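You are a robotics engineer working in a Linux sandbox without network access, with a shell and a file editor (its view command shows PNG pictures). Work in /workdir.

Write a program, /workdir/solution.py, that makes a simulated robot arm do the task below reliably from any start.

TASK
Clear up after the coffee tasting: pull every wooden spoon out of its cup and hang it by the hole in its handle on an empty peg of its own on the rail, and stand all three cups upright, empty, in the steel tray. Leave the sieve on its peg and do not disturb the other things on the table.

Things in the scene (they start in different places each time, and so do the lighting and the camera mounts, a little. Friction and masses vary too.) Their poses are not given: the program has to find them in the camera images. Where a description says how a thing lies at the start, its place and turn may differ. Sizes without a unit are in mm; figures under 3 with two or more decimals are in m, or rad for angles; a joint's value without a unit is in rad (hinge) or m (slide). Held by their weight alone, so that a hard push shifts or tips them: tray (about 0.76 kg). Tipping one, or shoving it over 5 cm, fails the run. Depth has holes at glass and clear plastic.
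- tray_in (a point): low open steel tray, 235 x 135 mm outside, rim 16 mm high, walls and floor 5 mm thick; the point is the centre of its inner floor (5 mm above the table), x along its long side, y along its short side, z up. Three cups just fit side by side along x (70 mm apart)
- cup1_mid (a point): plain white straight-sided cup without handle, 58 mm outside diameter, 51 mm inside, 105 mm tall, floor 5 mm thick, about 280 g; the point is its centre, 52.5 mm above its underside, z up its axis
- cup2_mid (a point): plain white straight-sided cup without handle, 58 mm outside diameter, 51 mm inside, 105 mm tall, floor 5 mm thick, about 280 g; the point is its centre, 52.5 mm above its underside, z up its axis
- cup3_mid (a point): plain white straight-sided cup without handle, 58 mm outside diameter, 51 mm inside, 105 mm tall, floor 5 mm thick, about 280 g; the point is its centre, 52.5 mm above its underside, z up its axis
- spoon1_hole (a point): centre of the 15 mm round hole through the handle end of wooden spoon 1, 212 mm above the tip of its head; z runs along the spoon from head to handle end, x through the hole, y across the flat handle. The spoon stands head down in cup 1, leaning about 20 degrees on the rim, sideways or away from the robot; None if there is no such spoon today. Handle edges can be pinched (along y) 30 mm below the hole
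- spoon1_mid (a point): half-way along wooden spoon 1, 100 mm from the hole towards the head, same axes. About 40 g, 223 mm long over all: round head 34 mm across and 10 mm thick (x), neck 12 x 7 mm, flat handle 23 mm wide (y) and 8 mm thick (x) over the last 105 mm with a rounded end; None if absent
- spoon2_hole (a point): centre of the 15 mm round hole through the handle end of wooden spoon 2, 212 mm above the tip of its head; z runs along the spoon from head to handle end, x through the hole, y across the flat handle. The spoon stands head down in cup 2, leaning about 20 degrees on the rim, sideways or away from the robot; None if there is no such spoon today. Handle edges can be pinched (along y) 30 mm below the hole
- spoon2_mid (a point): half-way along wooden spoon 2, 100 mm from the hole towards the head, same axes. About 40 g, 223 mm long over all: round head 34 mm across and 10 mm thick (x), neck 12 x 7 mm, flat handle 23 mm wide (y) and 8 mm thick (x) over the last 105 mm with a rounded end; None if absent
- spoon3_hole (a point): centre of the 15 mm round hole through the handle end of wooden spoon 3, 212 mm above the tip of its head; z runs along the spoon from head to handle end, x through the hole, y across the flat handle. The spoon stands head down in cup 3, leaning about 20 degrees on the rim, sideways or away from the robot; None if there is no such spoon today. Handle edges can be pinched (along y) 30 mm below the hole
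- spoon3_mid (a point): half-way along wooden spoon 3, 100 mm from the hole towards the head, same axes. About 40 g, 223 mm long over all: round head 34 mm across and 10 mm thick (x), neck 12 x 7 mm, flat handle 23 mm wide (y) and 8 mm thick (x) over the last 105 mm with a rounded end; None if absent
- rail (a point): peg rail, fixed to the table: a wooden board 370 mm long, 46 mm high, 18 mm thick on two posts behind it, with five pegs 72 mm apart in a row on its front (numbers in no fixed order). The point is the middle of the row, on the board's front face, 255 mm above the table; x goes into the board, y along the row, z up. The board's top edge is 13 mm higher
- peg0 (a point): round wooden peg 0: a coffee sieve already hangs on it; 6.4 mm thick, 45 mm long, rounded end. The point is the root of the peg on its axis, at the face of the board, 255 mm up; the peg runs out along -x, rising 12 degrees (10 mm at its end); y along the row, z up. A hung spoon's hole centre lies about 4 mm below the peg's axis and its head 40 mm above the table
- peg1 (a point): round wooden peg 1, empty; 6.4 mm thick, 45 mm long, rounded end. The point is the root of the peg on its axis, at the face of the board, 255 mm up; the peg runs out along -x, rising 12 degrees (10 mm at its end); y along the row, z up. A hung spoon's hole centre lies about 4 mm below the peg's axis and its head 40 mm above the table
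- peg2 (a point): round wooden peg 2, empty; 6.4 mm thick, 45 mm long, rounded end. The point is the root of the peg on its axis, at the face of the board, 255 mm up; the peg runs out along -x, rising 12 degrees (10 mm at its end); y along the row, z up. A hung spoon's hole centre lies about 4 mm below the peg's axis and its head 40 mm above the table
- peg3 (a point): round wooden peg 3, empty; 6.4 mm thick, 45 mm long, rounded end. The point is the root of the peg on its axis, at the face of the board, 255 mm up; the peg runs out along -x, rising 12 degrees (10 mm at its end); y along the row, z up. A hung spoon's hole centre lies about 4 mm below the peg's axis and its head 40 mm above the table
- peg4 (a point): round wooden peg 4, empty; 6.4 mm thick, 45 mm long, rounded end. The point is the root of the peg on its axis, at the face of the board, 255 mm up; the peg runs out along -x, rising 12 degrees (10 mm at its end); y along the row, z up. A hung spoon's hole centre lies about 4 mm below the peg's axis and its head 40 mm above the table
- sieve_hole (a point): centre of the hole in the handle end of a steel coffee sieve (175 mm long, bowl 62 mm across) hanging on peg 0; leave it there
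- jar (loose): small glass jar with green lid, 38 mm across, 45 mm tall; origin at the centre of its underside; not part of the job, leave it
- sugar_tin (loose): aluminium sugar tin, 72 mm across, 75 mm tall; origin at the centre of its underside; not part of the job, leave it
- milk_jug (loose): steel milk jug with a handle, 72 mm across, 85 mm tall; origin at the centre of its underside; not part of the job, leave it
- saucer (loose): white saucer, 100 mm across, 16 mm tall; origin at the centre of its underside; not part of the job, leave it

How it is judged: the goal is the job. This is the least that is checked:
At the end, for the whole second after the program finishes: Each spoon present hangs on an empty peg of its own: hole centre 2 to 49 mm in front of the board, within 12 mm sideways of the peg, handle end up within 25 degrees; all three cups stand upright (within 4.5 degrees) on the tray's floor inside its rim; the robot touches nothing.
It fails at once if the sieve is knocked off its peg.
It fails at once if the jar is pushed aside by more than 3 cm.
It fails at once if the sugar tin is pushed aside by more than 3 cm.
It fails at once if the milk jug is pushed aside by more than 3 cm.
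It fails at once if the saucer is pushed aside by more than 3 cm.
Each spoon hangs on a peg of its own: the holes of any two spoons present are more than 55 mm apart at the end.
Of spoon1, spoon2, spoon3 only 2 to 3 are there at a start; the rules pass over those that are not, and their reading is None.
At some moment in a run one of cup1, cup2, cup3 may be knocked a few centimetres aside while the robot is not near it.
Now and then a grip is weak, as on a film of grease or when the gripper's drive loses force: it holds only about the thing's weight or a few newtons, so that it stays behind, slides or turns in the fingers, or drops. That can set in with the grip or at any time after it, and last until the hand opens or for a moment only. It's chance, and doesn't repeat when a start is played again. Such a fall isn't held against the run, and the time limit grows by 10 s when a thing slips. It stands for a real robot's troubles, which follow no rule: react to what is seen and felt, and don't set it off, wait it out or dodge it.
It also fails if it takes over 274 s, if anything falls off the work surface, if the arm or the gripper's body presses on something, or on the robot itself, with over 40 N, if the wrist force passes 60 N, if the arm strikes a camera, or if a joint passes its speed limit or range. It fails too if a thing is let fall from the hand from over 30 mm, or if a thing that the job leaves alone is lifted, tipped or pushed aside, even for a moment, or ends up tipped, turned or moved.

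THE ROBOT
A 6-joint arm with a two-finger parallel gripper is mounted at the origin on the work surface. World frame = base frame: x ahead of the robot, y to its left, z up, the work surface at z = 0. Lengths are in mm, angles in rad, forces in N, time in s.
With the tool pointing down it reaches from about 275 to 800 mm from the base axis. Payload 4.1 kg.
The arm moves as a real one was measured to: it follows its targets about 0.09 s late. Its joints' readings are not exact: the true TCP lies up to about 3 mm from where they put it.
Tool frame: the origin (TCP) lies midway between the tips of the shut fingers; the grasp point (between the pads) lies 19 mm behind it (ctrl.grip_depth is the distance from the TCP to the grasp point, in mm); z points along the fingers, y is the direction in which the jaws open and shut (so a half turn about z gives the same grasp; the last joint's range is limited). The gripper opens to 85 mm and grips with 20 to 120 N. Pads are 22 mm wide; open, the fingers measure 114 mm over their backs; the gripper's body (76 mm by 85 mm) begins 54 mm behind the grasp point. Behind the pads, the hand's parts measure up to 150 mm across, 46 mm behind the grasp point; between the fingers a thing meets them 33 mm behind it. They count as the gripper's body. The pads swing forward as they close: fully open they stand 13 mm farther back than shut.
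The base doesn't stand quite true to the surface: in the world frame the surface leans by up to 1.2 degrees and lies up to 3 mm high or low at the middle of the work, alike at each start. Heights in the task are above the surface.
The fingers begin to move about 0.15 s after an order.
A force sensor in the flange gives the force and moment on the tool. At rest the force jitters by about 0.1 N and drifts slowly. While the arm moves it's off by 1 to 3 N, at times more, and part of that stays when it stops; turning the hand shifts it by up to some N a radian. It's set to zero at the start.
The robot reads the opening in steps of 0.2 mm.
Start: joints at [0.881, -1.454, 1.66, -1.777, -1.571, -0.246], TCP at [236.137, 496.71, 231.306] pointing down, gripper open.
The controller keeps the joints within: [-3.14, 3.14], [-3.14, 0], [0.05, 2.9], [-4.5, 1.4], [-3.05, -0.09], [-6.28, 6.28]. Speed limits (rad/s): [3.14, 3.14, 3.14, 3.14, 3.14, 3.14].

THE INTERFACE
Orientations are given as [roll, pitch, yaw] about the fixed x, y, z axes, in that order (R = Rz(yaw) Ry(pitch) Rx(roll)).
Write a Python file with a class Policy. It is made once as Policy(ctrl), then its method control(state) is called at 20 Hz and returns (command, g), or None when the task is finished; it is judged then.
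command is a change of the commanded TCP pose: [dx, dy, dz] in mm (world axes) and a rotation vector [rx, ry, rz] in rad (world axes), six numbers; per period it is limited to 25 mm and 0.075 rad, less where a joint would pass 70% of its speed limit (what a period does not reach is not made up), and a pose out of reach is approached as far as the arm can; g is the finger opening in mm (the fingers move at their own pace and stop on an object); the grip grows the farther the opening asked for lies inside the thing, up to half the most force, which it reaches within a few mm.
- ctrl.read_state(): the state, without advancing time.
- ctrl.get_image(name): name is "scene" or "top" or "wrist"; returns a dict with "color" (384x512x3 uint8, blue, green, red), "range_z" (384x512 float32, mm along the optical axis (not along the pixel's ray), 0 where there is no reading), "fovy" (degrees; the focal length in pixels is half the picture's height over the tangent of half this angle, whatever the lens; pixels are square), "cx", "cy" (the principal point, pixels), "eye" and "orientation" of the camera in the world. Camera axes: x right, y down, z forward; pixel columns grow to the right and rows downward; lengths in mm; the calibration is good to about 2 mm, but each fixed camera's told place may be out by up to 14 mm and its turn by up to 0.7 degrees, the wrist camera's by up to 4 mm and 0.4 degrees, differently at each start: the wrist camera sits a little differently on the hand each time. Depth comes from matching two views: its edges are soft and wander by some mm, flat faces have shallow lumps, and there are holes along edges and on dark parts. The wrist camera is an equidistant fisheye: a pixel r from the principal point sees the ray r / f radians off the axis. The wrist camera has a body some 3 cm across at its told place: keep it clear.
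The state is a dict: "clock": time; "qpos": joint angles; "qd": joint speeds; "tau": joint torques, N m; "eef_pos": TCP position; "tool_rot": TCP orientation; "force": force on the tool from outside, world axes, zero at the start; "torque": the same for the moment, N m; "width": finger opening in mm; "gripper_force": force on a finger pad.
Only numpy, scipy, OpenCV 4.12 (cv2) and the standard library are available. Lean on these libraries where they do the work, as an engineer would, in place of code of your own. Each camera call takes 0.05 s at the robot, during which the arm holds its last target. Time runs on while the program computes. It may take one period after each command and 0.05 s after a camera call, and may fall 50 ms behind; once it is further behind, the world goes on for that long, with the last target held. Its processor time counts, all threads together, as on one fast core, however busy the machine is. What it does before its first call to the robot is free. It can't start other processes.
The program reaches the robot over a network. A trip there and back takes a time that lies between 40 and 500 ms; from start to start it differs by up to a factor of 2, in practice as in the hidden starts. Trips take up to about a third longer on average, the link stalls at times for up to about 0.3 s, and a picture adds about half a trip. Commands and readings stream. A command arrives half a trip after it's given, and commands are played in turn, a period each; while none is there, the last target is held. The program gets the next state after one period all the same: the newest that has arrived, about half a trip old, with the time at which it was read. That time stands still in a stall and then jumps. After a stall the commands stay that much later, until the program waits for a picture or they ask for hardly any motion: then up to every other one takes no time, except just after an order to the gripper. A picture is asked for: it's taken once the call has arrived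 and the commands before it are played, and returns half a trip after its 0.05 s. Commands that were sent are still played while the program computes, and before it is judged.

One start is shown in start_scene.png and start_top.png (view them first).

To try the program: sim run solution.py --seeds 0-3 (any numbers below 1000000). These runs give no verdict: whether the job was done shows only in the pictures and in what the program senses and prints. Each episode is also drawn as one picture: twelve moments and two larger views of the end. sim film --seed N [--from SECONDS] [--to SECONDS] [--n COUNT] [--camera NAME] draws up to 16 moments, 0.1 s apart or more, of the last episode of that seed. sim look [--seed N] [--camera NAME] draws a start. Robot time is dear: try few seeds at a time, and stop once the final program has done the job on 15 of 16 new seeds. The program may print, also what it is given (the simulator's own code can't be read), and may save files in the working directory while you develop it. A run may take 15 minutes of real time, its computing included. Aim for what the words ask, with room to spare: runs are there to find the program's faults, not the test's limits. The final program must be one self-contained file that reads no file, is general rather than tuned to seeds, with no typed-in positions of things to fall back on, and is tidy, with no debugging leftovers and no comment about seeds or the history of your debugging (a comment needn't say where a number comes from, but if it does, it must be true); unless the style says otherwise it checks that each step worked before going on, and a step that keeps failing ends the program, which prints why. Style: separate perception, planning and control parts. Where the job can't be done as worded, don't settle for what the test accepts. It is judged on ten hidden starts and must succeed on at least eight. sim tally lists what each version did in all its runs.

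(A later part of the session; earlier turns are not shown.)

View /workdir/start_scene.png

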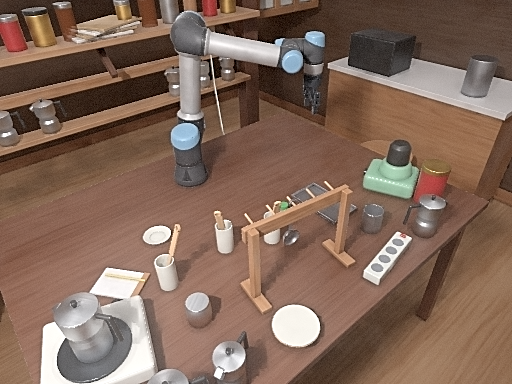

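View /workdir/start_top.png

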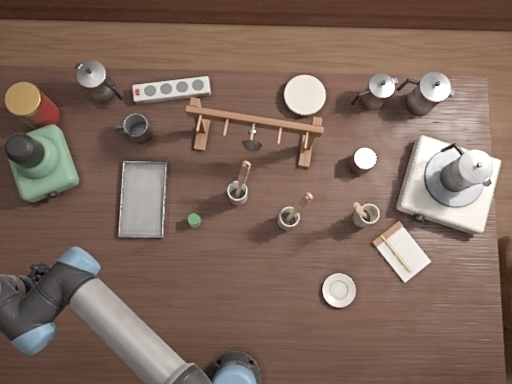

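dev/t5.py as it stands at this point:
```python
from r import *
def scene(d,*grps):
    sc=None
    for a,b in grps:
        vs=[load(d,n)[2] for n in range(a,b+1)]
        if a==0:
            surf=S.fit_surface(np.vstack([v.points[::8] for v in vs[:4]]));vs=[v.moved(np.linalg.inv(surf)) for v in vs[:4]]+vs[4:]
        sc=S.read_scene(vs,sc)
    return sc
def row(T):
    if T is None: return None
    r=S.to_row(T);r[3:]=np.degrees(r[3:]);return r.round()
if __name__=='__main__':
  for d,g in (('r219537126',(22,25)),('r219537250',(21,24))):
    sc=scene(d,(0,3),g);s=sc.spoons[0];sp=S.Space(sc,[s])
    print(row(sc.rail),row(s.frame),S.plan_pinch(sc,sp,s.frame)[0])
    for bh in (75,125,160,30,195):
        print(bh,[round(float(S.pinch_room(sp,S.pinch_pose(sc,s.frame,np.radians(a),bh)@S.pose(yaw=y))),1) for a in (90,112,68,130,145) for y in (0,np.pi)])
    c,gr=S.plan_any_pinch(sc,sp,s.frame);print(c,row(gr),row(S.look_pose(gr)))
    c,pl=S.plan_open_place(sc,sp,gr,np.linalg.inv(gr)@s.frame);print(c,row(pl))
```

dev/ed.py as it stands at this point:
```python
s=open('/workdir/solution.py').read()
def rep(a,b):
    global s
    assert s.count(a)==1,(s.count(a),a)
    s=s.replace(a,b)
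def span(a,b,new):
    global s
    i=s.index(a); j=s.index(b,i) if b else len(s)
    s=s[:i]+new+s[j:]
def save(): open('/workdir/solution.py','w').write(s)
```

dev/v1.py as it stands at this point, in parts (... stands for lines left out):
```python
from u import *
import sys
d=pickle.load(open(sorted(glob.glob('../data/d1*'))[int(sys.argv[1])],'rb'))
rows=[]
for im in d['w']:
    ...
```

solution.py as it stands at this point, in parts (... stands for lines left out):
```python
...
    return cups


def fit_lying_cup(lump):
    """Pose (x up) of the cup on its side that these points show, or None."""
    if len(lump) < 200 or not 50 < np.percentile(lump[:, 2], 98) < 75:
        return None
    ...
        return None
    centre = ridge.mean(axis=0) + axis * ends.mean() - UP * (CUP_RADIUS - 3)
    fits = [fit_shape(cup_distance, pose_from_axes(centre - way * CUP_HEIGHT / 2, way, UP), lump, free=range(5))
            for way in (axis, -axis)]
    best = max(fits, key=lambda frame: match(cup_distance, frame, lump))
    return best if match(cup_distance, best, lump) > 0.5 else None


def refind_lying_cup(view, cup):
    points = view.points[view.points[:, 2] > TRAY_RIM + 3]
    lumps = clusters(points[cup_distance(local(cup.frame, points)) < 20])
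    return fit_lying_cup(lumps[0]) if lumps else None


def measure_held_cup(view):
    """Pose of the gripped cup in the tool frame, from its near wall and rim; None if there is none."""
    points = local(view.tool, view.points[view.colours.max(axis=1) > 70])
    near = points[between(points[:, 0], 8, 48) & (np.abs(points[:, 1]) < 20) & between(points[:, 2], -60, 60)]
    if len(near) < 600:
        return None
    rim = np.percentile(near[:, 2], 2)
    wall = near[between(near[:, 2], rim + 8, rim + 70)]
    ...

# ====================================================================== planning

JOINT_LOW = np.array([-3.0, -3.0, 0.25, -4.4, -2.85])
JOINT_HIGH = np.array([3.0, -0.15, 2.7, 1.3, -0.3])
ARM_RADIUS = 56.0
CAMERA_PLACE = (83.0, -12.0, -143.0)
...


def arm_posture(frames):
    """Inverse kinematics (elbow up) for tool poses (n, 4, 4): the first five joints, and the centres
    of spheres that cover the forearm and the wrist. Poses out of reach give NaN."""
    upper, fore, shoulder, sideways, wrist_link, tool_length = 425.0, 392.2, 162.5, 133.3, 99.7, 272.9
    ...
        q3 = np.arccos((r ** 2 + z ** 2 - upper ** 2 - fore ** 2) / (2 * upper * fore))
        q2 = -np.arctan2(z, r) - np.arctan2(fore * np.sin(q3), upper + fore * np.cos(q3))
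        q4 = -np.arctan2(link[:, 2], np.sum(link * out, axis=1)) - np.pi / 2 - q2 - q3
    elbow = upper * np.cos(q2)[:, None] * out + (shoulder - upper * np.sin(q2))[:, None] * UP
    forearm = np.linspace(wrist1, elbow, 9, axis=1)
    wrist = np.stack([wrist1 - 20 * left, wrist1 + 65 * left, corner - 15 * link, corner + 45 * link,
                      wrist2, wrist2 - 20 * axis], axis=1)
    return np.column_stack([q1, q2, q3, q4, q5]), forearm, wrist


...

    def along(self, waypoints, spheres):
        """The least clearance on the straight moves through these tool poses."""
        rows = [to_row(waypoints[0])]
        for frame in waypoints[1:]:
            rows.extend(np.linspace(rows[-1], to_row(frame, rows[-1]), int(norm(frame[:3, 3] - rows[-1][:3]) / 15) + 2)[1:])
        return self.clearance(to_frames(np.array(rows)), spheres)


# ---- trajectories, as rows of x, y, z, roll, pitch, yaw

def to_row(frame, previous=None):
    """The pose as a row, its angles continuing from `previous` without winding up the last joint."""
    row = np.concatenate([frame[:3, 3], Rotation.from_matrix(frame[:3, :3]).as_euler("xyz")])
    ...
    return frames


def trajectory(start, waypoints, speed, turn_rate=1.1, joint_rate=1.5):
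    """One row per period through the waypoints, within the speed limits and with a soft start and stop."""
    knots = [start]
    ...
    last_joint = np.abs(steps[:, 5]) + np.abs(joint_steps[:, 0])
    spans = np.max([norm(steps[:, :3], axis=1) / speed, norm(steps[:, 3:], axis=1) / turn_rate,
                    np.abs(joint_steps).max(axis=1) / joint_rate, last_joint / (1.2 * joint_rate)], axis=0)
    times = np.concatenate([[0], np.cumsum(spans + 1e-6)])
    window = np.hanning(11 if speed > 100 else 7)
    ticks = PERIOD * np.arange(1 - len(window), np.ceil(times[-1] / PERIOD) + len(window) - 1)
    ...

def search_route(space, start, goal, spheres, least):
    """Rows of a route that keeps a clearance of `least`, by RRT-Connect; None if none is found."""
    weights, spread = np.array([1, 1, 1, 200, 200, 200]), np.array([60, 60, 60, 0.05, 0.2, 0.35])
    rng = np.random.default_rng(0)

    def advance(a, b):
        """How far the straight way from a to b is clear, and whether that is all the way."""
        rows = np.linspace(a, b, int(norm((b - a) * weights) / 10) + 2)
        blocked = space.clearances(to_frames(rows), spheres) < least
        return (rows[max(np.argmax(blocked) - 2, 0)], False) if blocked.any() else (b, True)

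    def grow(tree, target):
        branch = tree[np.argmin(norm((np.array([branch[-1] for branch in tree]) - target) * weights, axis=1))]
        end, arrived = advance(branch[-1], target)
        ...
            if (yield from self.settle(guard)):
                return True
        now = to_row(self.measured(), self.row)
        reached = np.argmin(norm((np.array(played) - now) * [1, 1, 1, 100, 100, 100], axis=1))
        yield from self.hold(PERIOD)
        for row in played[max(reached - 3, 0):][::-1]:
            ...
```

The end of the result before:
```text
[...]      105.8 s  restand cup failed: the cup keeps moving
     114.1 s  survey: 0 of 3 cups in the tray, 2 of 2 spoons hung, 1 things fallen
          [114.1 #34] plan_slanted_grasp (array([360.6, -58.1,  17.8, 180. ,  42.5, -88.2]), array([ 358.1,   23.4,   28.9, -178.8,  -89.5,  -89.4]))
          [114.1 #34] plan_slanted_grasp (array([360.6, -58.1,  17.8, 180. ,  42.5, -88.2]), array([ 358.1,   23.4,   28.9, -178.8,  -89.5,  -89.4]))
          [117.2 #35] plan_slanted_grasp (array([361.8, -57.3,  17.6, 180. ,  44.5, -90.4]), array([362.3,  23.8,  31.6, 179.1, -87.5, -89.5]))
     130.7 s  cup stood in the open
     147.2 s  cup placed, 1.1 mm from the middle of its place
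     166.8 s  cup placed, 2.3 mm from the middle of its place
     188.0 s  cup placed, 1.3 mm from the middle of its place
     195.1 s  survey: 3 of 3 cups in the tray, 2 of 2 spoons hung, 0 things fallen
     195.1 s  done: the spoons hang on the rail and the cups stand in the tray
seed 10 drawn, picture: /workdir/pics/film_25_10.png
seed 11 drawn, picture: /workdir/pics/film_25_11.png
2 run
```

```bash
cd /workdir/dev; python3 - <<'E'
from t5 import *
o=[]
for d,n in (('r221313882',16),('r221313882',19),('r221313882',20),('r221313893',28),('r221313893',29),('r221313893',35)):
    im,tt,v,t=load(d,int(n));c=im['color'].copy();cv2.putText(c,'%s %s %.1f'%(d[-3:],n,t),(5,20),0,.6,(255,0,0),2);o.append(c)
    p=v.points[(v.points[:,2]>5)&(np.hypot(v.points[:,0]-355,v.points[:,1]+30)<75)]
    o.append(scat(p[:,[1,2]],cmap(abs(p[None,:,0]-357),0,35)[0],(-100,40,0,90),3.6))
cv2.imwrite('../m.png',tile(o[0:6:2]+o[1:6:2]+o[6::2]+o[7::2],3))
E
```

View /workdir/m.png

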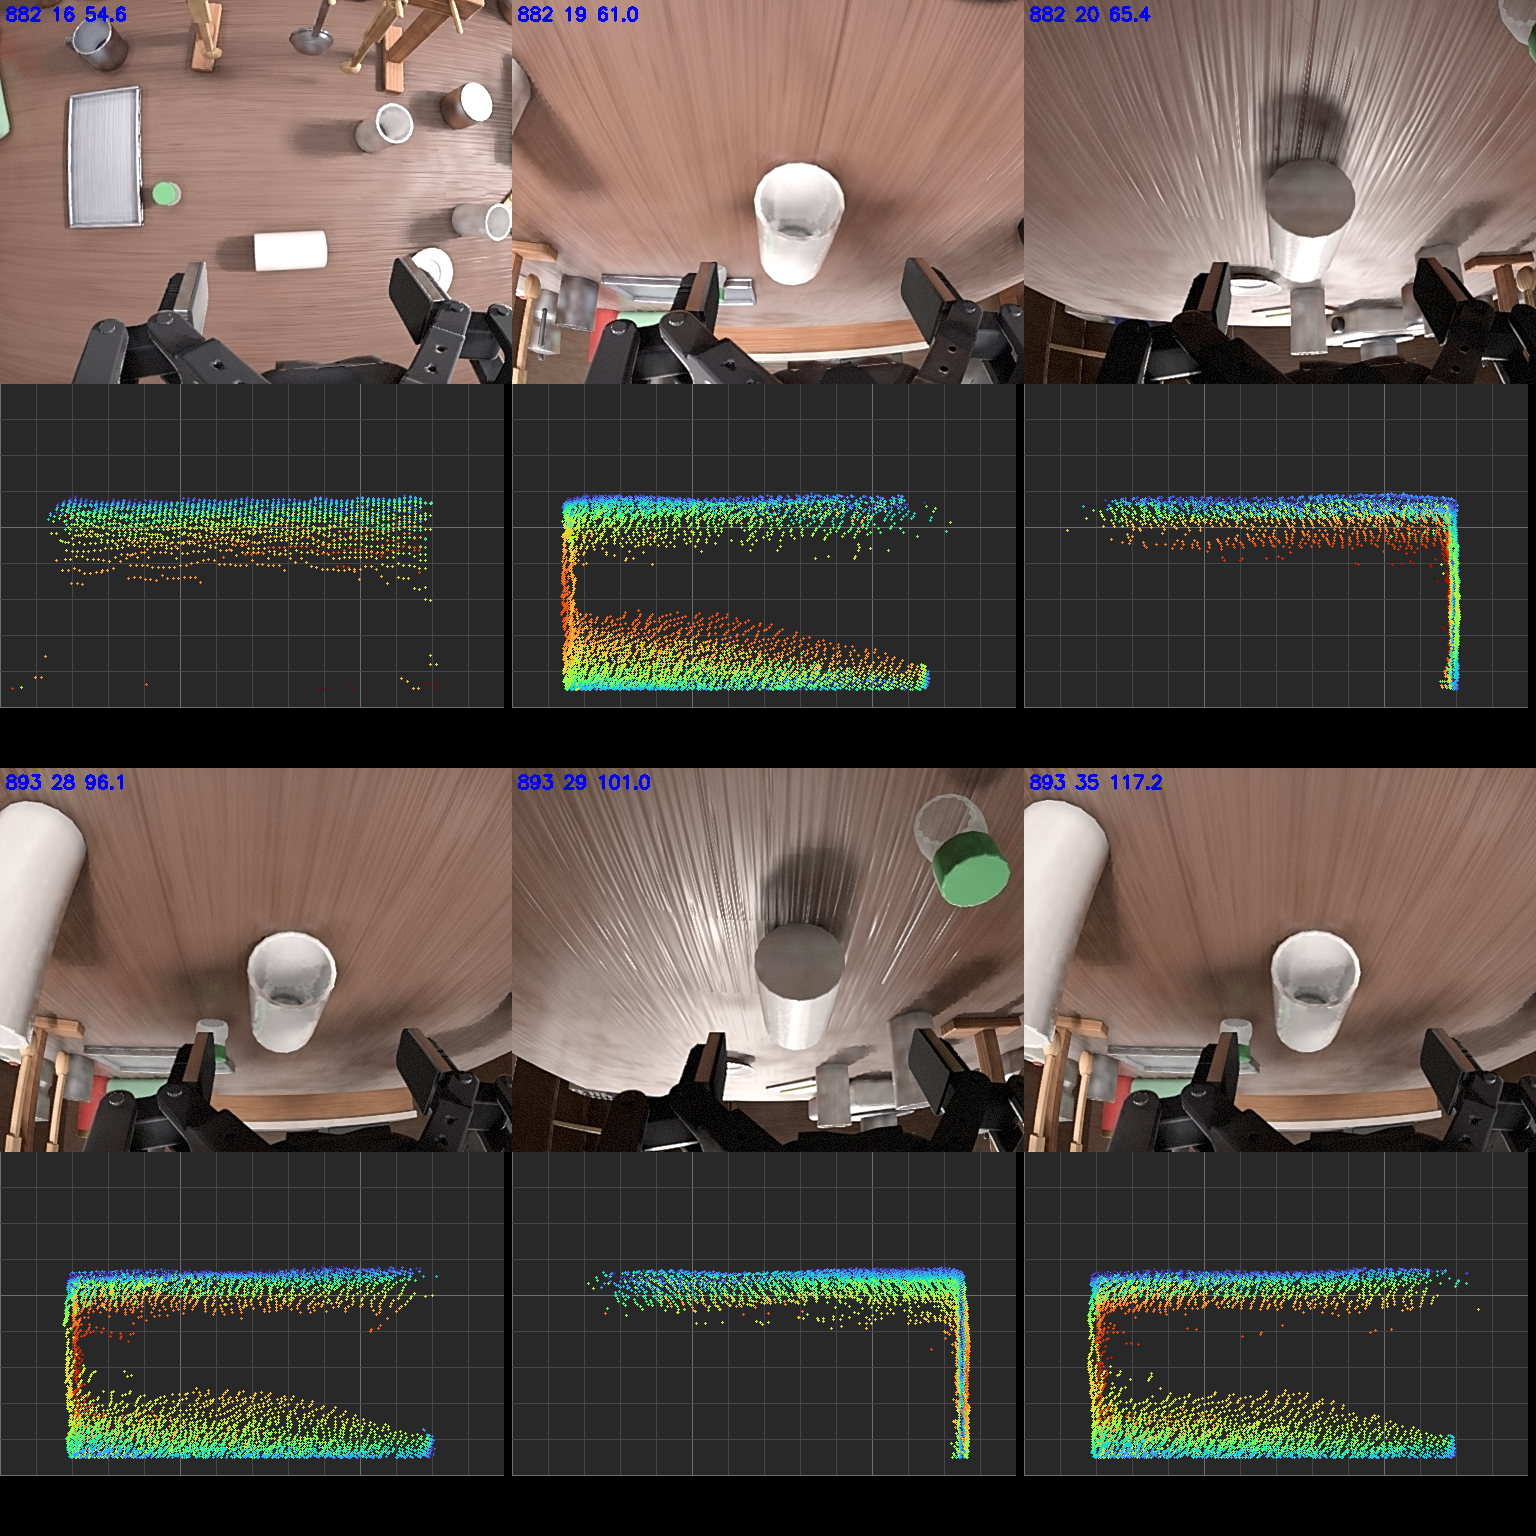

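```bash
cd /workdir/dev; python3 - <<'E'
from ed import *
rep('''def fit_lying_cup(lump):
    """Pose (x up) of the cup on its side that these points show, or None."""''','''def fit_lying_cup(lump, towards_mouth=None):
    """Pose (x up) of the cup on its side that these points show, or None."""''')
rep('''            for way in (axis, -axis)]''','''            for way in (axis, -axis) if towards_mouth is None or way @ towards_mouth > 0]''')
span('def refind_lying_cup','def measure_held_cup','''def refind_lying_cup(view, cup):
    """Pose of a fallen cup in a close view of its supposed mouth, which may turn out to be its underside."""
    points = view.points[view.points[:, 2] > TRAY_RIM + 3]
    lumps = clusters(points[cup_distance(local(cup.frame, points)) < 25])
    if not lumps:
        return None
    x, y, z = local(cup.frame, lumps[0]).T
    closed = np.sum((np.hypot(x, y) < CUP_RADIUS / 2) & (z > CUP_HEIGHT - 20)) > 200
    return fit_lying_cup(lumps[0], cup.frame[:3, 2] * (-1 if closed else 1))


''')
rep("the first five joints, and the centres","the joint angles, and the centres")
rep('''    elbow = upper *''','''    camera_side = frames[:, :3, 0]
    q6 = np.arctan2(np.sum(np.cross(link, camera_side) * axis, axis=1), np.sum(link * camera_side, axis=1))
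    elbow = upper *''')
rep("[q1, q2, q3, q4, q5]","[q1, q2, q3, q4, q5, q6]")
rep("np.array([-3.0, -3.0, 0.25, -4.4, -2.85])","np.array([-3.0, -3.0, 0.25, -4.4, -2.85, -6.2])")
rep("np.array([3.0, -0.15, 2.7, 1.3, -0.3])","np.array([3.0, -0.15, 2.7, 1.3, -0.3, 6.2])")
span('def trajectory','    times = np.conc','''def knots_through(start, waypoints):
    """Closely spaced rows on the straight moves from `start` through the waypoints."""
    knots = [start]
    for frame in waypoints:
        end = to_row(frame, knots[-1])
        knots.extend(np.linspace(knots[-1], end, int(norm((end - knots[-1]) * ROW_WEIGHTS) / 15) + 2)[1:])
    return np.array(knots)


def trajectory(start, waypoints, speed, turn_rate=1.15, joint_rate=1.6):
    """One row per period through the waypoints, within the speed limits and with a soft start and stop."""
    knots = knots_through(start, waypoints)
    attitudes = Rotation.from_euler("xyz", knots[:, 3:])
    joint_steps = np.nan_to_num(wrap(np.diff(arm_posture(to_frames(knots))[0], axis=0)))
    spans = np.max([norm(np.diff(knots[:, :3], axis=0), axis=1) / speed,
                    (attitudes[1:] * attitudes[:-1].inv()).magnitude() / turn_rate,
                    np.abs(joint_steps).max(axis=1) / joint_rate], axis=0)
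''')
span('''        rows = [to_row(waypoints[0])]''','''

# ---- trajectories''','''        return self.clearance(to_frames(knots_through(to_row(waypoints[0]), waypoints[1:])), spheres)
''')
rep('''roll, pitch, yaw

def to_row''','''roll, pitch, yaw

ROW_WEIGHTS = np.array([1, 1, 1, 200, 200, 200])  # makes a turn comparable with a distance


def to_row''')
rep('''    weights, spread = np.array([1, 1, 1, 200, 200, 200]), np.array([60, 60, 60, 0.05, 0.2, 0.35])
''','''    spread = np.array([60, 60, 60, 0.05, 0.2, 0.35])
''')
import ed
ed.s=ed.s.replace(") * weights",") * ROW_WEIGHTS").replace("* [1, 1, 1, 100, 100, 100]","* ROW_WEIGHTS")
save()
E
python3 - <<'E'
from t5 import *
for f in sorted(glob.glob('../data/d1*'))[:1]:
    for im in pickle.load(open(f,'rb'))['w']:
        st=im['st'];print(S.arm_posture(S.pose(st['eef_pos'],*st['tool_rot'])[None])[0][0]-st['qpos'])
for d,g,ns in (('r221313882',(15,18),(19,20)),('r221313893',(24,27),(28,29,35))):
    sc=scene(d,(0,3),g);c=[c for c in sc.cups if not c.upright][0];print(row(c.frame))
    for n in ns:
        cc=S.Cup(c.frame if n not in (20,29) else c.frame@S.pose([0,0,105],np.pi)@S.pose(yaw=0))
        print(n,row(S.refind_lying_cup(load(d,n)[2],cc)))
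E
cd ..; cat solution.py
```

```text
[ 0.  0. -0.  0. -0.  0.]
[ 0.  0. -0.  0. -0.  0.]
[ 0.  0. -0. -0. -0.  0.]
[ 0.  0. -0. -0. -0.  0.]
[ 0.  0. -0. -0. -0.  0.]
[ 0.  0. -0. -0. -0.  0.]
[ 0.  0. -0.  0. -0.  0.]
[ 353.   20.   29. -179.  -90.  -90.]
19 [ 352.   15.   29. -179.  -90.  -89.]
20 [ 350.   25.   29. -177.  -90.  -90.]
[ 358.   22.   29. -179.  -89.  -89.]
28 [362.  21.  31. 179. -88. -90.]
29 [ 359.   30.   29. -179.  -89.  -88.]
35 [362.  24.  32. 179. -87. -89.]
"""Clear up after the coffee tasting: hang the spoons on the rail, stand the cups in the tray.

Parts: geometry, perception (wrist camera), planning, control, and the job that uses them.
Lengths are in mm, angles in rad. Poses are 4x4 matrices in the table frame: the base frame,
levelled so that the measured work surface is z = 0.
"""
from collections import Counter
from dataclasses import dataclass, field

import cv2
import numpy as np
from numpy.linalg import inv, norm
from scipy import ndimage, sparse
from scipy.optimize import least_squares
from scipy.sparse.csgraph import connected_components, dijkstra
from scipy.spatial import cKDTree
from scipy.spatial.transform import Rotation

cv2.setNumThreads(1)

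# Cup frame: origin at the centre of its underside, z up its axis.
CUP_COUNT, CUP_RADIUS, CUP_HEIGHT, CUP_WALL, CUP_FLOOR = 3, 29.0, 105.0, 3.5, 5.0
# Spoon frame: origin in the hole, z towards the handle end, x through the hole away from the viewer.
HANDLE_WIDTH, HANDLE_THICKNESS, HOLE_RADIUS = 23.0, 8.0, 7.5
HANDLE_END, HANDLE_START, HEAD_CENTRE, HEAD_RADIUS, NECK_WIDTH = 11.0, -94.0, -195.0, 17.0, 12.0
# Rail frame: origin on the board's face in the middle of the peg row, x into the board.
PEG_HEIGHT, BOARD_TOP, BOARD_LENGTH = 255.0, 13.0, 370.0
PEG_OFFSETS = 72.0 * np.arange(-2, 3)
PEG_LENGTH, PEG_RADIUS, PEG_RISE = 45.0, 3.2, np.radians(12)
# Tray frame: origin on the table under its centre, x along its long side.
TRAY_HALF, TRAY_WALL, TRAY_FLOOR, TRAY_RIM = np.array([117.5, 67.5]), 5.0, 5.0, 16.0
SLOT_OFFSETS = 70.0 * np.arange(-1, 2)

FULLY_OPEN, PAD_HALF_WIDTH = 85.0, 11.0
END_ON_ANGLE = np.radians(38)  # a gripped spoon at about this angle to the tool points at the wrist camera
BASE_ZONE = 250.0  # what is seen nearer to the base axis than this is the robot itself
LEAST_SPOONS = 2
PERIOD = 0.05
UP = np.array([0.0, 0.0, 1.0])


class StepFailed(Exception):
    """A step did not have the expected result; the message says why."""


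# ====================================================================== geometry

def pose(position=(0, 0, 0), roll=0.0, pitch=0.0, yaw=0.0):
    frame = np.eye(4)
    frame[:3, :3] = Rotation.from_euler("xyz", [roll, pitch, yaw]).as_matrix()
    frame[:3, 3] = position
    return frame


def pose_from_axes(position, z_axis, x_hint):
    z = z_axis / norm(z_axis)
    x = x_hint - z * (x_hint @ z)
    x = x / norm(x)
    frame = np.eye(4)
    frame[:3] = np.column_stack([x, np.cross(z, x), z, position])
    return frame


def tool_pose(position, yaw=0.0, tilt=0.0):
    """Tool pointing down with its camera side towards `yaw`, then tipped that way by `tilt`."""
    return pose(position, np.pi, -tilt, yaw)


def shifted(frame, offset):
    return pose(offset) @ frame


def apply(frame, points):
    return np.asarray(points, float) @ frame[:3, :3].T + frame[:3, 3]


def local(frame, points):
    return (np.asarray(points, float) - frame[:3, 3]) @ frame[:3, :3]


def heading(frame):
    return np.arctan2(frame[1, 0], frame[0, 0])


def wrap(angle):
    return (angle + np.pi) % (2 * np.pi) - np.pi


def gap(a, b):
    """Distance and angle between two poses."""
    return norm(a[:3, 3] - b[:3, 3]), Rotation.from_matrix(a[:3, :3].T @ b[:3, :3]).magnitude()


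def between(values, low, high):
    return (values > low) & (values < high)


# ==================================================================== perception

@dataclass
class View:
    """One wrist picture as a point cloud, without the hand's own parts."""
    points: np.ndarray
    colours: np.ndarray
    tool: np.ndarray

    def moved(self, frame):
        return View(apply(frame, self.points), self.colours, frame @ self.tool)


@dataclass(eq=False)
class Cup:
    frame: np.ndarray

    @property
    def xy(self):
        return self.frame[:2, 3]

    @property
    def upright(self):
        return self.frame[2, 2] > 0.9


@dataclass(eq=False)
class Spoon:
    frame: np.ndarray
    cup: Cup = None                                # None for one that has fallen


@dataclass
class Scene:
    rail: np.ndarray
    tray: np.ndarray
    sieve_peg: int
    first_seen: cKDTree = None                     # the fixtures of the first survey
    fixtures: np.ndarray = None                    # points of everything that stays where it is
    spoon_count: int = LEAST_SPOONS
    cups: list = field(default_factory=list)
    spoons: list = field(default_factory=list)     # those not yet hung
    hung: dict = field(default_factory=dict)       # peg number -> pose of its spoon


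def unproject(image):
    """Camera-frame points and colours of the fisheye picture, less the smeared pixels along depth edges."""
    depth = cv2.medianBlur(image["range_z"], 3)
    focal = len(depth) / 2 / np.tan(np.radians(image["fovy"]) / 2)
    step = cv2.morphologyEx(depth, cv2.MORPH_GRADIENT, cv2.getStructuringElement(cv2.MORPH_CROSS, (3, 3)))
    v, u = np.nonzero(between(depth, 40, 1100) & (step < 9 * depth / focal + 1))
    x, y = (u - image["cx"]) / focal, (v - image["cy"]) / focal
    angle = np.hypot(x, y) + 1e-9
    spread = np.tan(angle) / angle
    return np.column_stack([x * spread, y * spread, np.ones(len(x))]) * depth[v, u, None], image["color"][v, u]


def told_camera(image):
    return pose(image["eye"], *image["orientation"])


def camera_correction(image, tool):
    """Tool-frame shift of the camera that makes a pad of the open hand appear where it really is."""
    x, y, z = local(tool, apply(told_camera(image), unproject(image)[0])).T
    pad = between(z, -42, -22)
    face = pad & (np.abs(x) < 5) & (np.abs(y - FULLY_OPEN / 2) < 7)
    if face.sum() < 100:
        raise StepFailed("the finger pad is not in view")
    face_y = np.median(y[face])
    edge = pad & between(y - face_y, 1.5, 6) & (np.abs(x - PAD_HALF_WIDTH) < 7)
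    if edge.sum() < 50:
        raise StepFailed("the finger pad is not in view")
    return np.array([PAD_HALF_WIDTH - np.median(x[edge]), FULLY_OPEN / 2 - face_y, 0])


def make_view(image, camera, tool, opening):
    points, colours = unproject(image)
    x, y, z = apply(inv(tool) @ camera, points).T
    x, y = np.abs(x), np.abs(y)
    fingers = (x < np.where(z > -40, PAD_HALF_WIDTH + 3, 27)) & between(y, opening / 2 - 1.5, 90) & (z < 5)
    palm = (x < 48) & (y < 90) & (z < -50)
    keep = ~(palm | fingers)
    return View(apply(camera, points[keep]), colours[keep], tool)


def thin_out(points, count):
    return points[::max(1, len(points) // count)]


def voxels(points, size, min_count=1):
    """Centres of the grid cells that hold at least `min_count` points."""
    shape = (1024,) * 3
    cells = np.clip(np.floor(points / size).astype(int) + 512, 0, 1023)
    keys, counts = np.unique(np.ravel_multi_index(cells.T, shape), return_counts=True)
    return (np.column_stack(np.unravel_index(keys[counts >= min_count], shape)) - 511.5) * size


def clusters(points, size=4.0):
    """Split points into connected lumps, largest first."""
    cells = voxels(points, size)
    if len(cells) == 0:
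        return []
    tree = cKDTree(cells)
    _, labels = connected_components(tree.sparse_distance_matrix(tree, 2.1 * size), directed=False)
    owner = labels[tree.query(points)[1]]
    return [points[owner == k] for k in np.argsort(-np.bincount(owner))]


class PlanGrid:
    """Top-down raster of the work area."""
    CELL, CORNER, SHAPE = 2.0, np.array([100.0, -650.0]), (430, 650)

    @classmethod
    def mark(cls, points):
        cells = np.round((points[:, :2] - cls.CORNER) / cls.CELL).astype(int)
        cells = cells[np.all((cells >= 0) & (cells < cls.SHAPE), axis=1)]
        grid = np.zeros(cls.SHAPE, np.uint8)
        grid[cells[:, 0], cells[:, 1]] = 1
        return grid

    @classmethod
    def place(cls, cells):
        return np.asarray(cells) * cls.CELL + cls.CORNER


def robust_fit(residuals, start, scale=1.0):
    return least_squares(residuals, start, loss="cauchy", f_scale=scale, max_nfev=40).x


def fit_shape(distance, frame, points, free=range(6)):
    """Move `frame` until the points lie on the shape; `free` picks from x, y, z, roll, pitch, yaw."""
    points, free = local(frame, thin_out(points, 700)), list(free)

    def correction(values):
        change = np.zeros(6)
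        change[free] = values
        return pose(change[:3], *(change[3:] / 50))

    return frame @ correction(robust_fit(lambda v: distance(local(correction(v), points)), np.zeros(len(free))))


def match(distance, frame, points):
    """How well the points lie on the shape, from 0 to 1."""
    return np.mean(1 / (1 + (distance(local(frame, points)) / 1.5) ** 2))


def long_axis(points):
    cells = voxels(points, 2.0)
    return np.linalg.svd(thin_out(cells - cells.mean(axis=0), 1000), full_matrices=False)[2][0]


def fit_surface(points):
    """Pose of the plane formed by the points near z = 0."""
    points = thin_out(points[np.abs(points[:, 2]) < 25], 8000)
    if len(points) < 500:
        raise StepFailed("the work surface is not in view")
    terms = np.column_stack([points[:, :2], np.ones(len(points))])
    inliers = np.ones(len(points), bool)
    for band in (10, 5, 3, 2, 2, 2):
        plane = np.linalg.lstsq(terms[inliers], points[inliers, 2], rcond=None)[0]
        inliers = np.abs(terms @ plane - points[:, 2]) < band
    return pose_from_axes([0, 0, plane[2]], np.array([-plane[0], -plane[1], 1]), np.array([1.0, 0, 0]))


def levelled(view):
    """The view's points with heights measured from the surface as this very view sees it."""
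    return np.column_stack([view.points[:, :2], local(fit_surface(view.points), view.points)[:, 2]])


# ---- rail

def find_rail(points):
    lumps = clusters(points[between(points[:, 2], PEG_HEIGHT - 28, PEG_HEIGHT + BOARD_TOP + 5)])
    for lump in lumps[:3]:
        face = lump[lump[:, 2] < PEG_HEIGHT - 6]
        if len(face) < 200:
            continue
        dx, dy, x, y = cv2.fitLine(np.float32(thin_out(face, 2000)[:, :2]), cv2.DIST_WELSCH, 0, 0.01, 0.001).ravel()
        inward = np.array([dy, -dx]) * np.sign(dy * x - dx * y)
        rail = pose([x, y, PEG_HEIGHT], yaw=np.arctan2(inward[1], inward[0]))
        seen = local(rail, lump)
        low, high = np.percentile(seen[between(seen[:, 0], -3, 15), 1], [0.3, 99.7])
        pegs = seen[between(seen[:, 0], -40, -10) & (seen[:, 2] > 0), 1]
        if abs(high - low - BOARD_LENGTH) < 35 and len(pegs) > 50:
            middle, spacing = (low + high) / 2, PEG_OFFSETS[1] - PEG_OFFSETS[0]
            phase = np.angle(np.exp(2j * np.pi * (pegs - middle) / spacing).sum())
            return rail @ pose([0, middle + phase * spacing / (2 * np.pi), 0])
    raise StepFailed("the rail was not found")


def peg_root(rail, peg):
    return rail @ pose([0, PEG_OFFSETS[peg], 0])


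def below_peg(points, root):
    """Points of whatever hangs on the peg."""
    x, y, z = local(root, points).T
    return points[between(x, -60, -2) & (np.abs(y) < 24) & between(z, -165, -40)]


def find_sieve_peg(points, rail):
    counts = [len(below_peg(points, peg_root(rail, peg))) for peg in range(len(PEG_OFFSETS))]
    if max(counts) < 100:
        raise StepFailed("the sieve was not found")
    return int(np.argmax(counts))


def measure_peg(view, root):
    """Refine a peg's root from close by: the board's face and top edge, then the peg itself."""
    x, y, z = local(root, view.points).T
    beside = between(np.abs(y), 14, 56)
    face = beside & (np.abs(x) < 9) & between(z, -22, 5)
    top = beside & between(x, 4, 14) & between(z, BOARD_TOP - 7, BOARD_TOP + 8)
    if face.sum() < 200 or top.sum() < 50:
        raise StepFailed("the board is not in view")
    root = root @ pose([np.median(x[face]), 0, np.median(z[top]) - BOARD_TOP])
    x, y, z = local(root @ pose(pitch=PEG_RISE), view.points).T
    shaft = between(x, 3 - PEG_LENGTH, -12) & (np.abs(y) < 12) & between(z, 0, 7)
    if shaft.sum() < 60:
        raise StepFailed("the peg is not in view")
    return root @ pose([0, np.median(y[shaft]), 0])


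# ---- tray

def rim_distance(points):
    return np.max(np.abs(points[:, :2]) - (TRAY_HALF - TRAY_WALL / 2), axis=1)


def refine_tray(points, tray):
    points = points[between(points[:, 2], TRAY_FLOOR + 4, TRAY_RIM + 4)]
    for band in (20, 6):
        rim = points[np.abs(rim_distance(local(tray, points))) < band]
        if len(rim) < 150:
            raise StepFailed("the tray's rim is not in view")
        tray = fit_shape(rim_distance, tray, rim, free=(0, 1, 5))
    return tray


def find_tray(points):
    floor = PlanGrid.mark(points[np.abs(points[:, 2] - TRAY_FLOOR) < 2])
    floor = cv2.morphologyEx(floor, cv2.MORPH_CLOSE, np.ones((2, 2), np.uint8))
    floor = cv2.morphologyEx(floor, cv2.MORPH_OPEN, cv2.getStructuringElement(cv2.MORPH_ELLIPSE, (15, 15)))
    for outline in cv2.findContours(floor, cv2.RETR_EXTERNAL, cv2.CHAIN_APPROX_SIMPLE)[0]:
        centre, sides, degrees = cv2.minAreaRect(np.float32(PlanGrid.place(outline[:, 0, ::-1])))
        if np.all(np.abs(np.sort(sides)[::-1] - 2 * (TRAY_HALF - TRAY_WALL)) < 25):
            yaw = np.radians(degrees + (0 if sides[0] > sides[1] else 90))
            return refine_tray(points, pose([*centre, 0], yaw=wrap(2 * yaw) / 2))
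    raise StepFailed("the tray was not found")


def over_tray(tray, points, margin=0.0):
    return np.all(np.abs(local(tray, points)[..., :2]) < TRAY_HALF + margin, axis=-1)


def floor_height(tray, point):
    return TRAY_FLOOR if over_tray(tray, point) else 0.0


# ---- cups

def cup_distance(points):
    """Signed distance to the cup's surface."""
    r, z = np.hypot(points[:, 0], points[:, 1]), points[:, 2]
    outside = np.column_stack([r - CUP_RADIUS, np.abs(z - CUP_HEIGHT / 2) - CUP_HEIGHT / 2])
    solid = norm(np.maximum(outside, 0), axis=1) + np.minimum(outside.max(axis=1), 0)
    return np.maximum(solid, np.minimum(CUP_RADIUS - CUP_WALL - r, z - CUP_FLOOR))


def find_upright_cups(points):
    """Rings of the cup's size that end at the height of its rim."""
    ring_radius = CUP_RADIUS - CUP_WALL / 2
    band = points[between(points[:, 2], CUP_HEIGHT - 16, CUP_HEIGHT + 12)]
    radius = np.hypot(*np.mgrid[-22:23, -22:23]) * PlanGrid.CELL
    ring, around = np.abs(radius - ring_radius) < 2.5, (radius < 17) | between(radius, 36, 44)
    marks = cv2.dilate(PlanGrid.mark(band), np.ones((3, 3), np.uint8))
    score = cv2.filter2D(np.float32(marks), -1, np.float32(ring / ring.sum() - around / around.sum()))
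    above = points[between(points[:, 2], CUP_HEIGHT + 10, CUP_HEIGHT + 25)]

    def ring_covered(layer, centre):
        spokes = layer[:, :2] - centre
< truncated lines 393-1500 >
... = FULLY_OPEN
        views = yield from self.sweep(SURVEY_POSES)
        if self.scene is None:
            surface = fit_surface(np.vstack([view.points[::8] for view in views]))
            arm.level(surface)
            views = [view.moved(inv(surface)) for view in views]
        scene = self.scene = read_scene(views, self.scene)
        if len(scene.cups) <= CUP_COUNT and not all_found(scene):
            read_scene(views + (yield from self.sweep(SEARCH_POSES)), scene)
        fallen = sum(not cup.upright for cup in scene.cups) + sum(not spoon.cup for spoon in scene.spoons)
        placed = sum(slot_of(scene.tray, cup) is not None for cup in scene.cups)
        self.log(f"survey: {placed} of {len(scene.cups)} cups in the tray, "
                 f"{len(scene.hung)} of {spoons_found(scene)} spoons hung, {fallen} things fallen")
        if not all_found(scene):
            raise StepFailed(f"expected {CUP_COUNT} cups and at least {scene.spoon_count} spoons")

    def sweep(self, poses):
        views = []
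        for frame in poses:
            yield from self.arm.move(frame, speed=350)
            views.append(self.arm.look())
        return views

    # ---- spoons

    def hang_spoon(self, spoon):
        arm, scene = self.arm, self.scene
        grasp = yield from self.sight_spoon(spoon)
        lift = planned(plan_lift(Space(scene, [spoon]), spoon, grasp)[1], "no room to lift the spoon")
        held = inv(grasp) @ spoon.frame
        yield from self.pinch(spoon, grasp)
        yield from self.lift_spoon(spoon, lift)
        try:
            held = self.check_spoon(arm.look())
            if not arm.grip_is_firm():
                raise StepFailed("the grip on the spoon is weak")
            for _ in range(3):
                planned(thread_depth(held), "the spoon has shifted too far in the fingers")
                peg = planned(choose_peg(scene, held, arm.pose[:2, 3]), "no room at any empty peg")
                root = peg_root(scene.rail, peg)
                yield from self.transit(on_peg(root, PEG_STANDOFF) @ inv(held), spoon_spheres(held), speed=250)
                if (yield from self.thread(root)):
                    break
                held = self.check_spoon(arm.look())
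            else:
                raise StepFailed("the spoon does not go on the peg")
        except StepFailed:
            yield from self.return_spoon(held)
            raise
        yield from self.release_on_peg(peg)

    def sight_spoon(self, spoon):
        """Look at the spoon from close by; returns the tool pose for pinching its handle."""
        arm, scene = self.arm, self.scene
        arm.opening = SPOON_OPENING
        grasp = planned(plan_pinch(scene, spoon)[1], "no room to pinch the spoon")
        for _ in range(3):
            yield from self.transit(look_pose(grasp))
            if not track_spoon(scene, arm.look(), spoon):
                raise StepFailed("the spoon is no longer where it was")
            grasp = planned(plan_pinch(scene, spoon)[1], "no room to pinch the spoon")
            if np.all(np.less(gap(look_pose(grasp), arm.pose), (20, 0.3))):
                return grasp
        raise StepFailed("the spoon keeps moving")

    def pinch(self, spoon, grasp):
        """Close the fingers on the spoon's edges; if it lies flat, feel for the surface first."""
        arm, scene = self.arm, self.scene
        if tip_height(scene, grasp) > 5:
            yield from arm.move(backed_off(grasp, 40), grasp, speed=90, limit=8)
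        else:
            yield from arm.move(backed_off(grasp, 40), shifted(grasp, 3 * UP), speed=60, limit=8)
            yield from arm.touch_down(11)
            yield from arm.move(shifted(arm.pose, PAD_SWING * UP), speed=20, limit=25)
        yield from arm.close_on(spoon_width(local(spoon.frame, grasp[:3, 3])[2]))

    def lift_spoon(self, spoon, poses):
        arm, grasp = self.arm, self.arm.pose
        if not (yield from arm.try_move(*poses, speed=100, limit=9 if spoon.cup else 25)):
            yield from arm.try_move(grasp, speed=40, limit=5)
            yield from arm.let_go(SPOON_OPENING)
            raise StepFailed("the spoon is stuck")
        self.scene.spoons.remove(spoon)

    def check_spoon(self, view, root=None):
        if not self.arm.holds_something():
            raise StepFailed("the spoon slipped out of the fingers")
        return planned(measure_held_spoon(view, root), "the spoon is not seen in the fingers")

    def thread(self, root):
        """Line the hole up with the peg, both seen in one picture, and slide it on; True if it is on."""
        arm = self.arm
        for _ in range(4):
            view = arm.look()
            held, root = self.check_spoon(view), measure_peg(view, root)
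            depth = thread_depth(held)
            if depth is None:
                return False
            lined_up = on_peg(root, PEG_STANDOFF) @ inv(held)
            if np.all(np.less(gap(lined_up, arm.pose), (2.5, 0.05))):
                break
            yield from arm.move(lined_up, speed=60)
        else:
            return False
        yield from arm.try_move(lined_up, on_peg(root, depth) @ inv(held), speed=35, limit=5)
        held = measure_held_spoon(arm.look(), root)
        if held is not None:
            x, y, z = local(root @ pose(pitch=PEG_RISE), (arm.pose @ held)[:3, 3])
            if -x < PEG_LENGTH - 13 and np.hypot(y, z) < HOLE_RADIUS - 0.5:
                yield from arm.try_move(shifted(arm.pose, -UP * np.clip(z + 2.5, 0, 3)), speed=20, limit=5)
                return True
        if not arm.holds_something():
            raise StepFailed("the spoon slipped out of the fingers")
        yield from arm.move(lined_up, speed=50)
        return False

    def release_on_peg(self, peg):
        arm, scene = self.arm, self.scene
        root = peg_root(scene.rail, peg)
        yield from arm.grip(SPOON_OPENING - 8)
        yield from arm.move(off_peg(root, arm.pose), speed=100)
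        frame = planned(find_hung_spoon(arm.look().points, root), "the spoon is not on its peg")
        scene.hung[peg] = frame
        self.log(f"spoon hung, {-local(scene.rail, frame[:3, 3])[0]:.0f} mm in front of the board")

    def return_spoon(self, held):
        """Stand the spoon in an empty cup, if it is still in the hand, so that it can be gripped afresh."""
        arm = self.arm
        if arm.holds_something():
            seen = measure_held_spoon(arm.look())
            held = held if seen is None else seen
            poses = planned(plan_return(self.scene, arm.pose, held), "no cup to put the spoon back in")
            yield from self.transit(poses[0], spoon_spheres(held), speed=200)
            seen = measure_held_spoon(arm.look())
            if seen is not None:
                poses = [frame @ held @ inv(seen) for frame in poses]
            across = (poses[0] @ held)[:3, 0] * [1, 1, 0]
            for offset in (0, -20, 20):  # the head may meet the rim if the spoon's angle is misjudged
                route = [shifted(frame, offset * across) for frame in poses]
                if not arm.holds_something() or (yield from arm.try_move(*route, speed=50, limit=4)):
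                    break
                if arm.pose[2, 3] < route[1][2, 3] + 40:
                    break
                yield from arm.move(route[0], speed=60)
        yield from arm.let_go(SPOON_OPENING)

    def fetch_spoon(self, spoon, grasp, place):
        """Bring a fallen spoon whose handle cannot be reached out into the open."""
        arm = self.arm
        arm.opening = SPOON_OPENING
        held = inv(grasp) @ spoon.frame
        yield from self.transit(look_pose(grasp), speed=250)
        track_cups(self.scene, arm.look())
        yield from self.pinch(spoon, grasp)
        try:
            yield from arm.move(shifted(grasp, FETCH_LIFT * UP), speed=60, limit=25)
            if not (arm.holds_something() and arm.grip_is_firm()):
                raise StepFailed("the grip on the spoon is weak")
            yield from self.transit(shifted(place, FETCH_LIFT * UP), spoon_spheres(held), [spoon], FETCH_SPEED)
            if not arm.holds_something():
                raise StepFailed("the spoon slipped out of the fingers")
            yield from arm.try_move(shifted(place, 6 * UP), speed=30, limit=4)
        except StepFailed:
            yield from arm.put_down_here(SPOON_OPENING)
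            raise
        yield from arm.put_down_here(SPOON_OPENING)
        spoon.frame = shifted(place @ held, -UP)
        self.log("fallen spoon laid in the open")

    # ---- cups

    def move_cup(self, cup, slot):
        arm, scene = self.arm, self.scene
        yaw = yield from self.grip_cup(cup, slot)
        try:
            view, held = yield from self.carry_cup(cup, slot, yaw)
            scene.tray = refine_tray(view.points, scene.tray)
        except StepFailed:
            yield from self.abandon_cup()
            raise
        yield from self.set_cup_down(view, held, slot_place(scene.tray, slot))
        cup.frame = pose([*slot_place(scene.tray, slot), 0])
        if cup not in track_cups(scene, arm.look()) or slot_of(scene.tray, cup) != slot:
            raise StepFailed("the cup does not stand in its place in the tray")
        self.log(f"cup placed, {norm(cup.xy - slot_place(scene.tray, slot)):.1f} mm from the middle of its place")

    def grip_cup(self, cup, slot):
        """Look at the cup from above, then grip it; returns the hand's yaw for the slot."""
        arm, scene = self.arm, self.scene
        arm.opening = FULLY_OPEN
        yaws = planned(plan_cup_grasp(scene, cup, slot), "no room to grip the cup")
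        for _ in range(3):
            yield from self.transit(cup_grasp_pose(cup.xy, yaws[0], 120))
            view = arm.look()
            if cup not in track_cups(scene, view):
                raise StepFailed("the cup is no longer where it was")
            if find_standing_spoon(view.points, cup) is not None:
                raise StepFailed("the cup is not empty")
            yaws = planned(plan_cup_grasp(scene, cup, slot, yaws), "no room to grip the cup")
            if np.all(np.less(gap(cup_grasp_pose(cup.xy, yaws[0], 120), arm.pose), (15, 0.1))):
                break
        else:
            raise StepFailed("the cup keeps moving")
        grasp = cup_grasp_pose(cup.xy, yaws[0], floor_height(scene.tray, cup.frame[:3, 3]))
        yield from arm.move(shifted(grasp, 70 * UP), grasp, speed=130, limit=8)
        yield from arm.close_on(2 * CUP_RADIUS)
        return yaws[1]

    def carry_cup(self, cup, slot, yaw):
        """Lift the cup and take it above its slot, checking it at the tray's rim and whenever it feels odd.
        Returns the last view and the cup's pose in the tool frame."""
        arm, scene = self.arm, self.scene
        yield from arm.move(cup_grasp_pose(arm.pose[:2, 3], heading(arm.pose), CARRY_LOW), speed=60, limit=25)
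        for _ in range(8):
            view = arm.look()
            held = planned(measure_held_cup(view) if arm.holds_something() else None, "the cup slipped out of the fingers")
            frame, goal = arm.pose @ held, over_slot(scene.tray, slot, yaw, held)
            if np.all(np.less(gap(goal, arm.pose), (5, 0.05))):
                return view, held
            cup.frame = pose([*frame[:2, 3], 0])
            track_cups(scene, view)
            secure = arm.grip_is_firm() and frame[2, 3] > TRAY_RIM + 5 and frame[2, 2] > 0.995
            if not secure and can_stand(scene, cup, frame[:2, 3]):
                raise StepFailed("the cup is slipping in the fingers")
            rows = planned(plan_carry(scene, cup, arm.row, held, goal), "no clear way to the tray")
            yield from arm.follow(up_to_rim(scene.tray, arm.row, rows), 8, arm.load_guard() if secure else None)
        raise StepFailed("the cup does not get to the tray")

    def set_cup_down(self, view, held, xy):
        """Stand the gripped cup upright at `xy`, let go and rise."""
        arm = self.arm
        floor = floor_height(self.scene.tray, np.append(xy, 0))
        around = view.points[(norm(view.points[:, :2] - xy, axis=1) < 60) & (np.abs(view.points[:, 2] - floor) < 4)]
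        floor = np.median(around[:, 2]) if len(around) > 50 else floor
        now = arm.pose @ held
        down = pose([*xy, floor], yaw=heading(now)) @ inv(held)
        if now[2, 3] > floor + 4:
            yield from arm.try_move(at_height(down, arm.pose[2, 3]), shifted(down, 3 * UP), speed=40, limit=6)
        yield from arm.touch_down(6)
        yield from arm.let_go(FULLY_OPEN, 125)

    def abandon_cup(self):
        """Stand the cup where it is, if it is still in the hand, so that it can be gripped afresh."""
        arm = self.arm
        view = arm.look()
        held = measure_held_cup(view)
        if held is None:
            yield from arm.put_down_here(FULLY_OPEN)
        else:
            yield from self.set_cup_down(view, held, (arm.pose @ held)[:2, 3])

    def restand_cup(self, cup):
        """Take a fallen or hemmed-in cup at a slant and stand it where it can be gripped from above."""
        arm, scene = self.arm, self.scene
        arm.opening = FULLY_OPEN
        grasp = planned(plan_slanted_grasp(scene, cup), "no room to grip the cup")
        for _ in range(3):
            yield from self.transit(backed_off(grasp, 90))
            view = arm.look()
            if not cup.upright:
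                cup.frame = planned(refind_lying_cup(view, cup), "the cup is no longer where it was")
            elif cup not in track_cups(scene, view):
                raise StepFailed("the cup is no longer where it was")
            grasp = planned(plan_slanted_grasp(scene, cup), "no room to grip the cup")
            if np.all(np.less(gap(backed_off(grasp, 90), arm.pose), (20, 0.25))):
                break
        else:
            raise StepFailed("the cup keeps moving")
        held = inv(grasp) @ cup.frame
        place = planned(plan_standing_place(scene, cup, held), "no room to stand the cup")
        yield from arm.move(backed_off(grasp, 60), grasp, speed=80, limit=8)
        yield from arm.close_on(2 * CUP_RADIUS)
        try:
            yield from arm.move(shifted(grasp, 20 * UP), speed=60, limit=30)
            yield from self.transit(shifted(place, 20 * UP), cup_spheres(held), [cup], speed=120)
            if not arm.holds_something():
                raise StepFailed("the cup slipped out of the fingers")
            yield from arm.try_move(shifted(place, 8 * UP), speed=20, limit=5)
        except StepFailed:
            yield from arm.put_down_here(FULLY_OPEN)
            raise
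        yield from arm.put_down_here(FULLY_OPEN)
        cup.frame = pose([*(place @ held)[:2, 3], 0])
        self.log("cup stood in the open")


class Policy:
    def __init__(self, ctrl):
        self.arm = Arm(ctrl)
        self.commands = Job(self.arm).run()

    def control(self, state):
        self.arm.state = state
        return next(self.commands, None)
```

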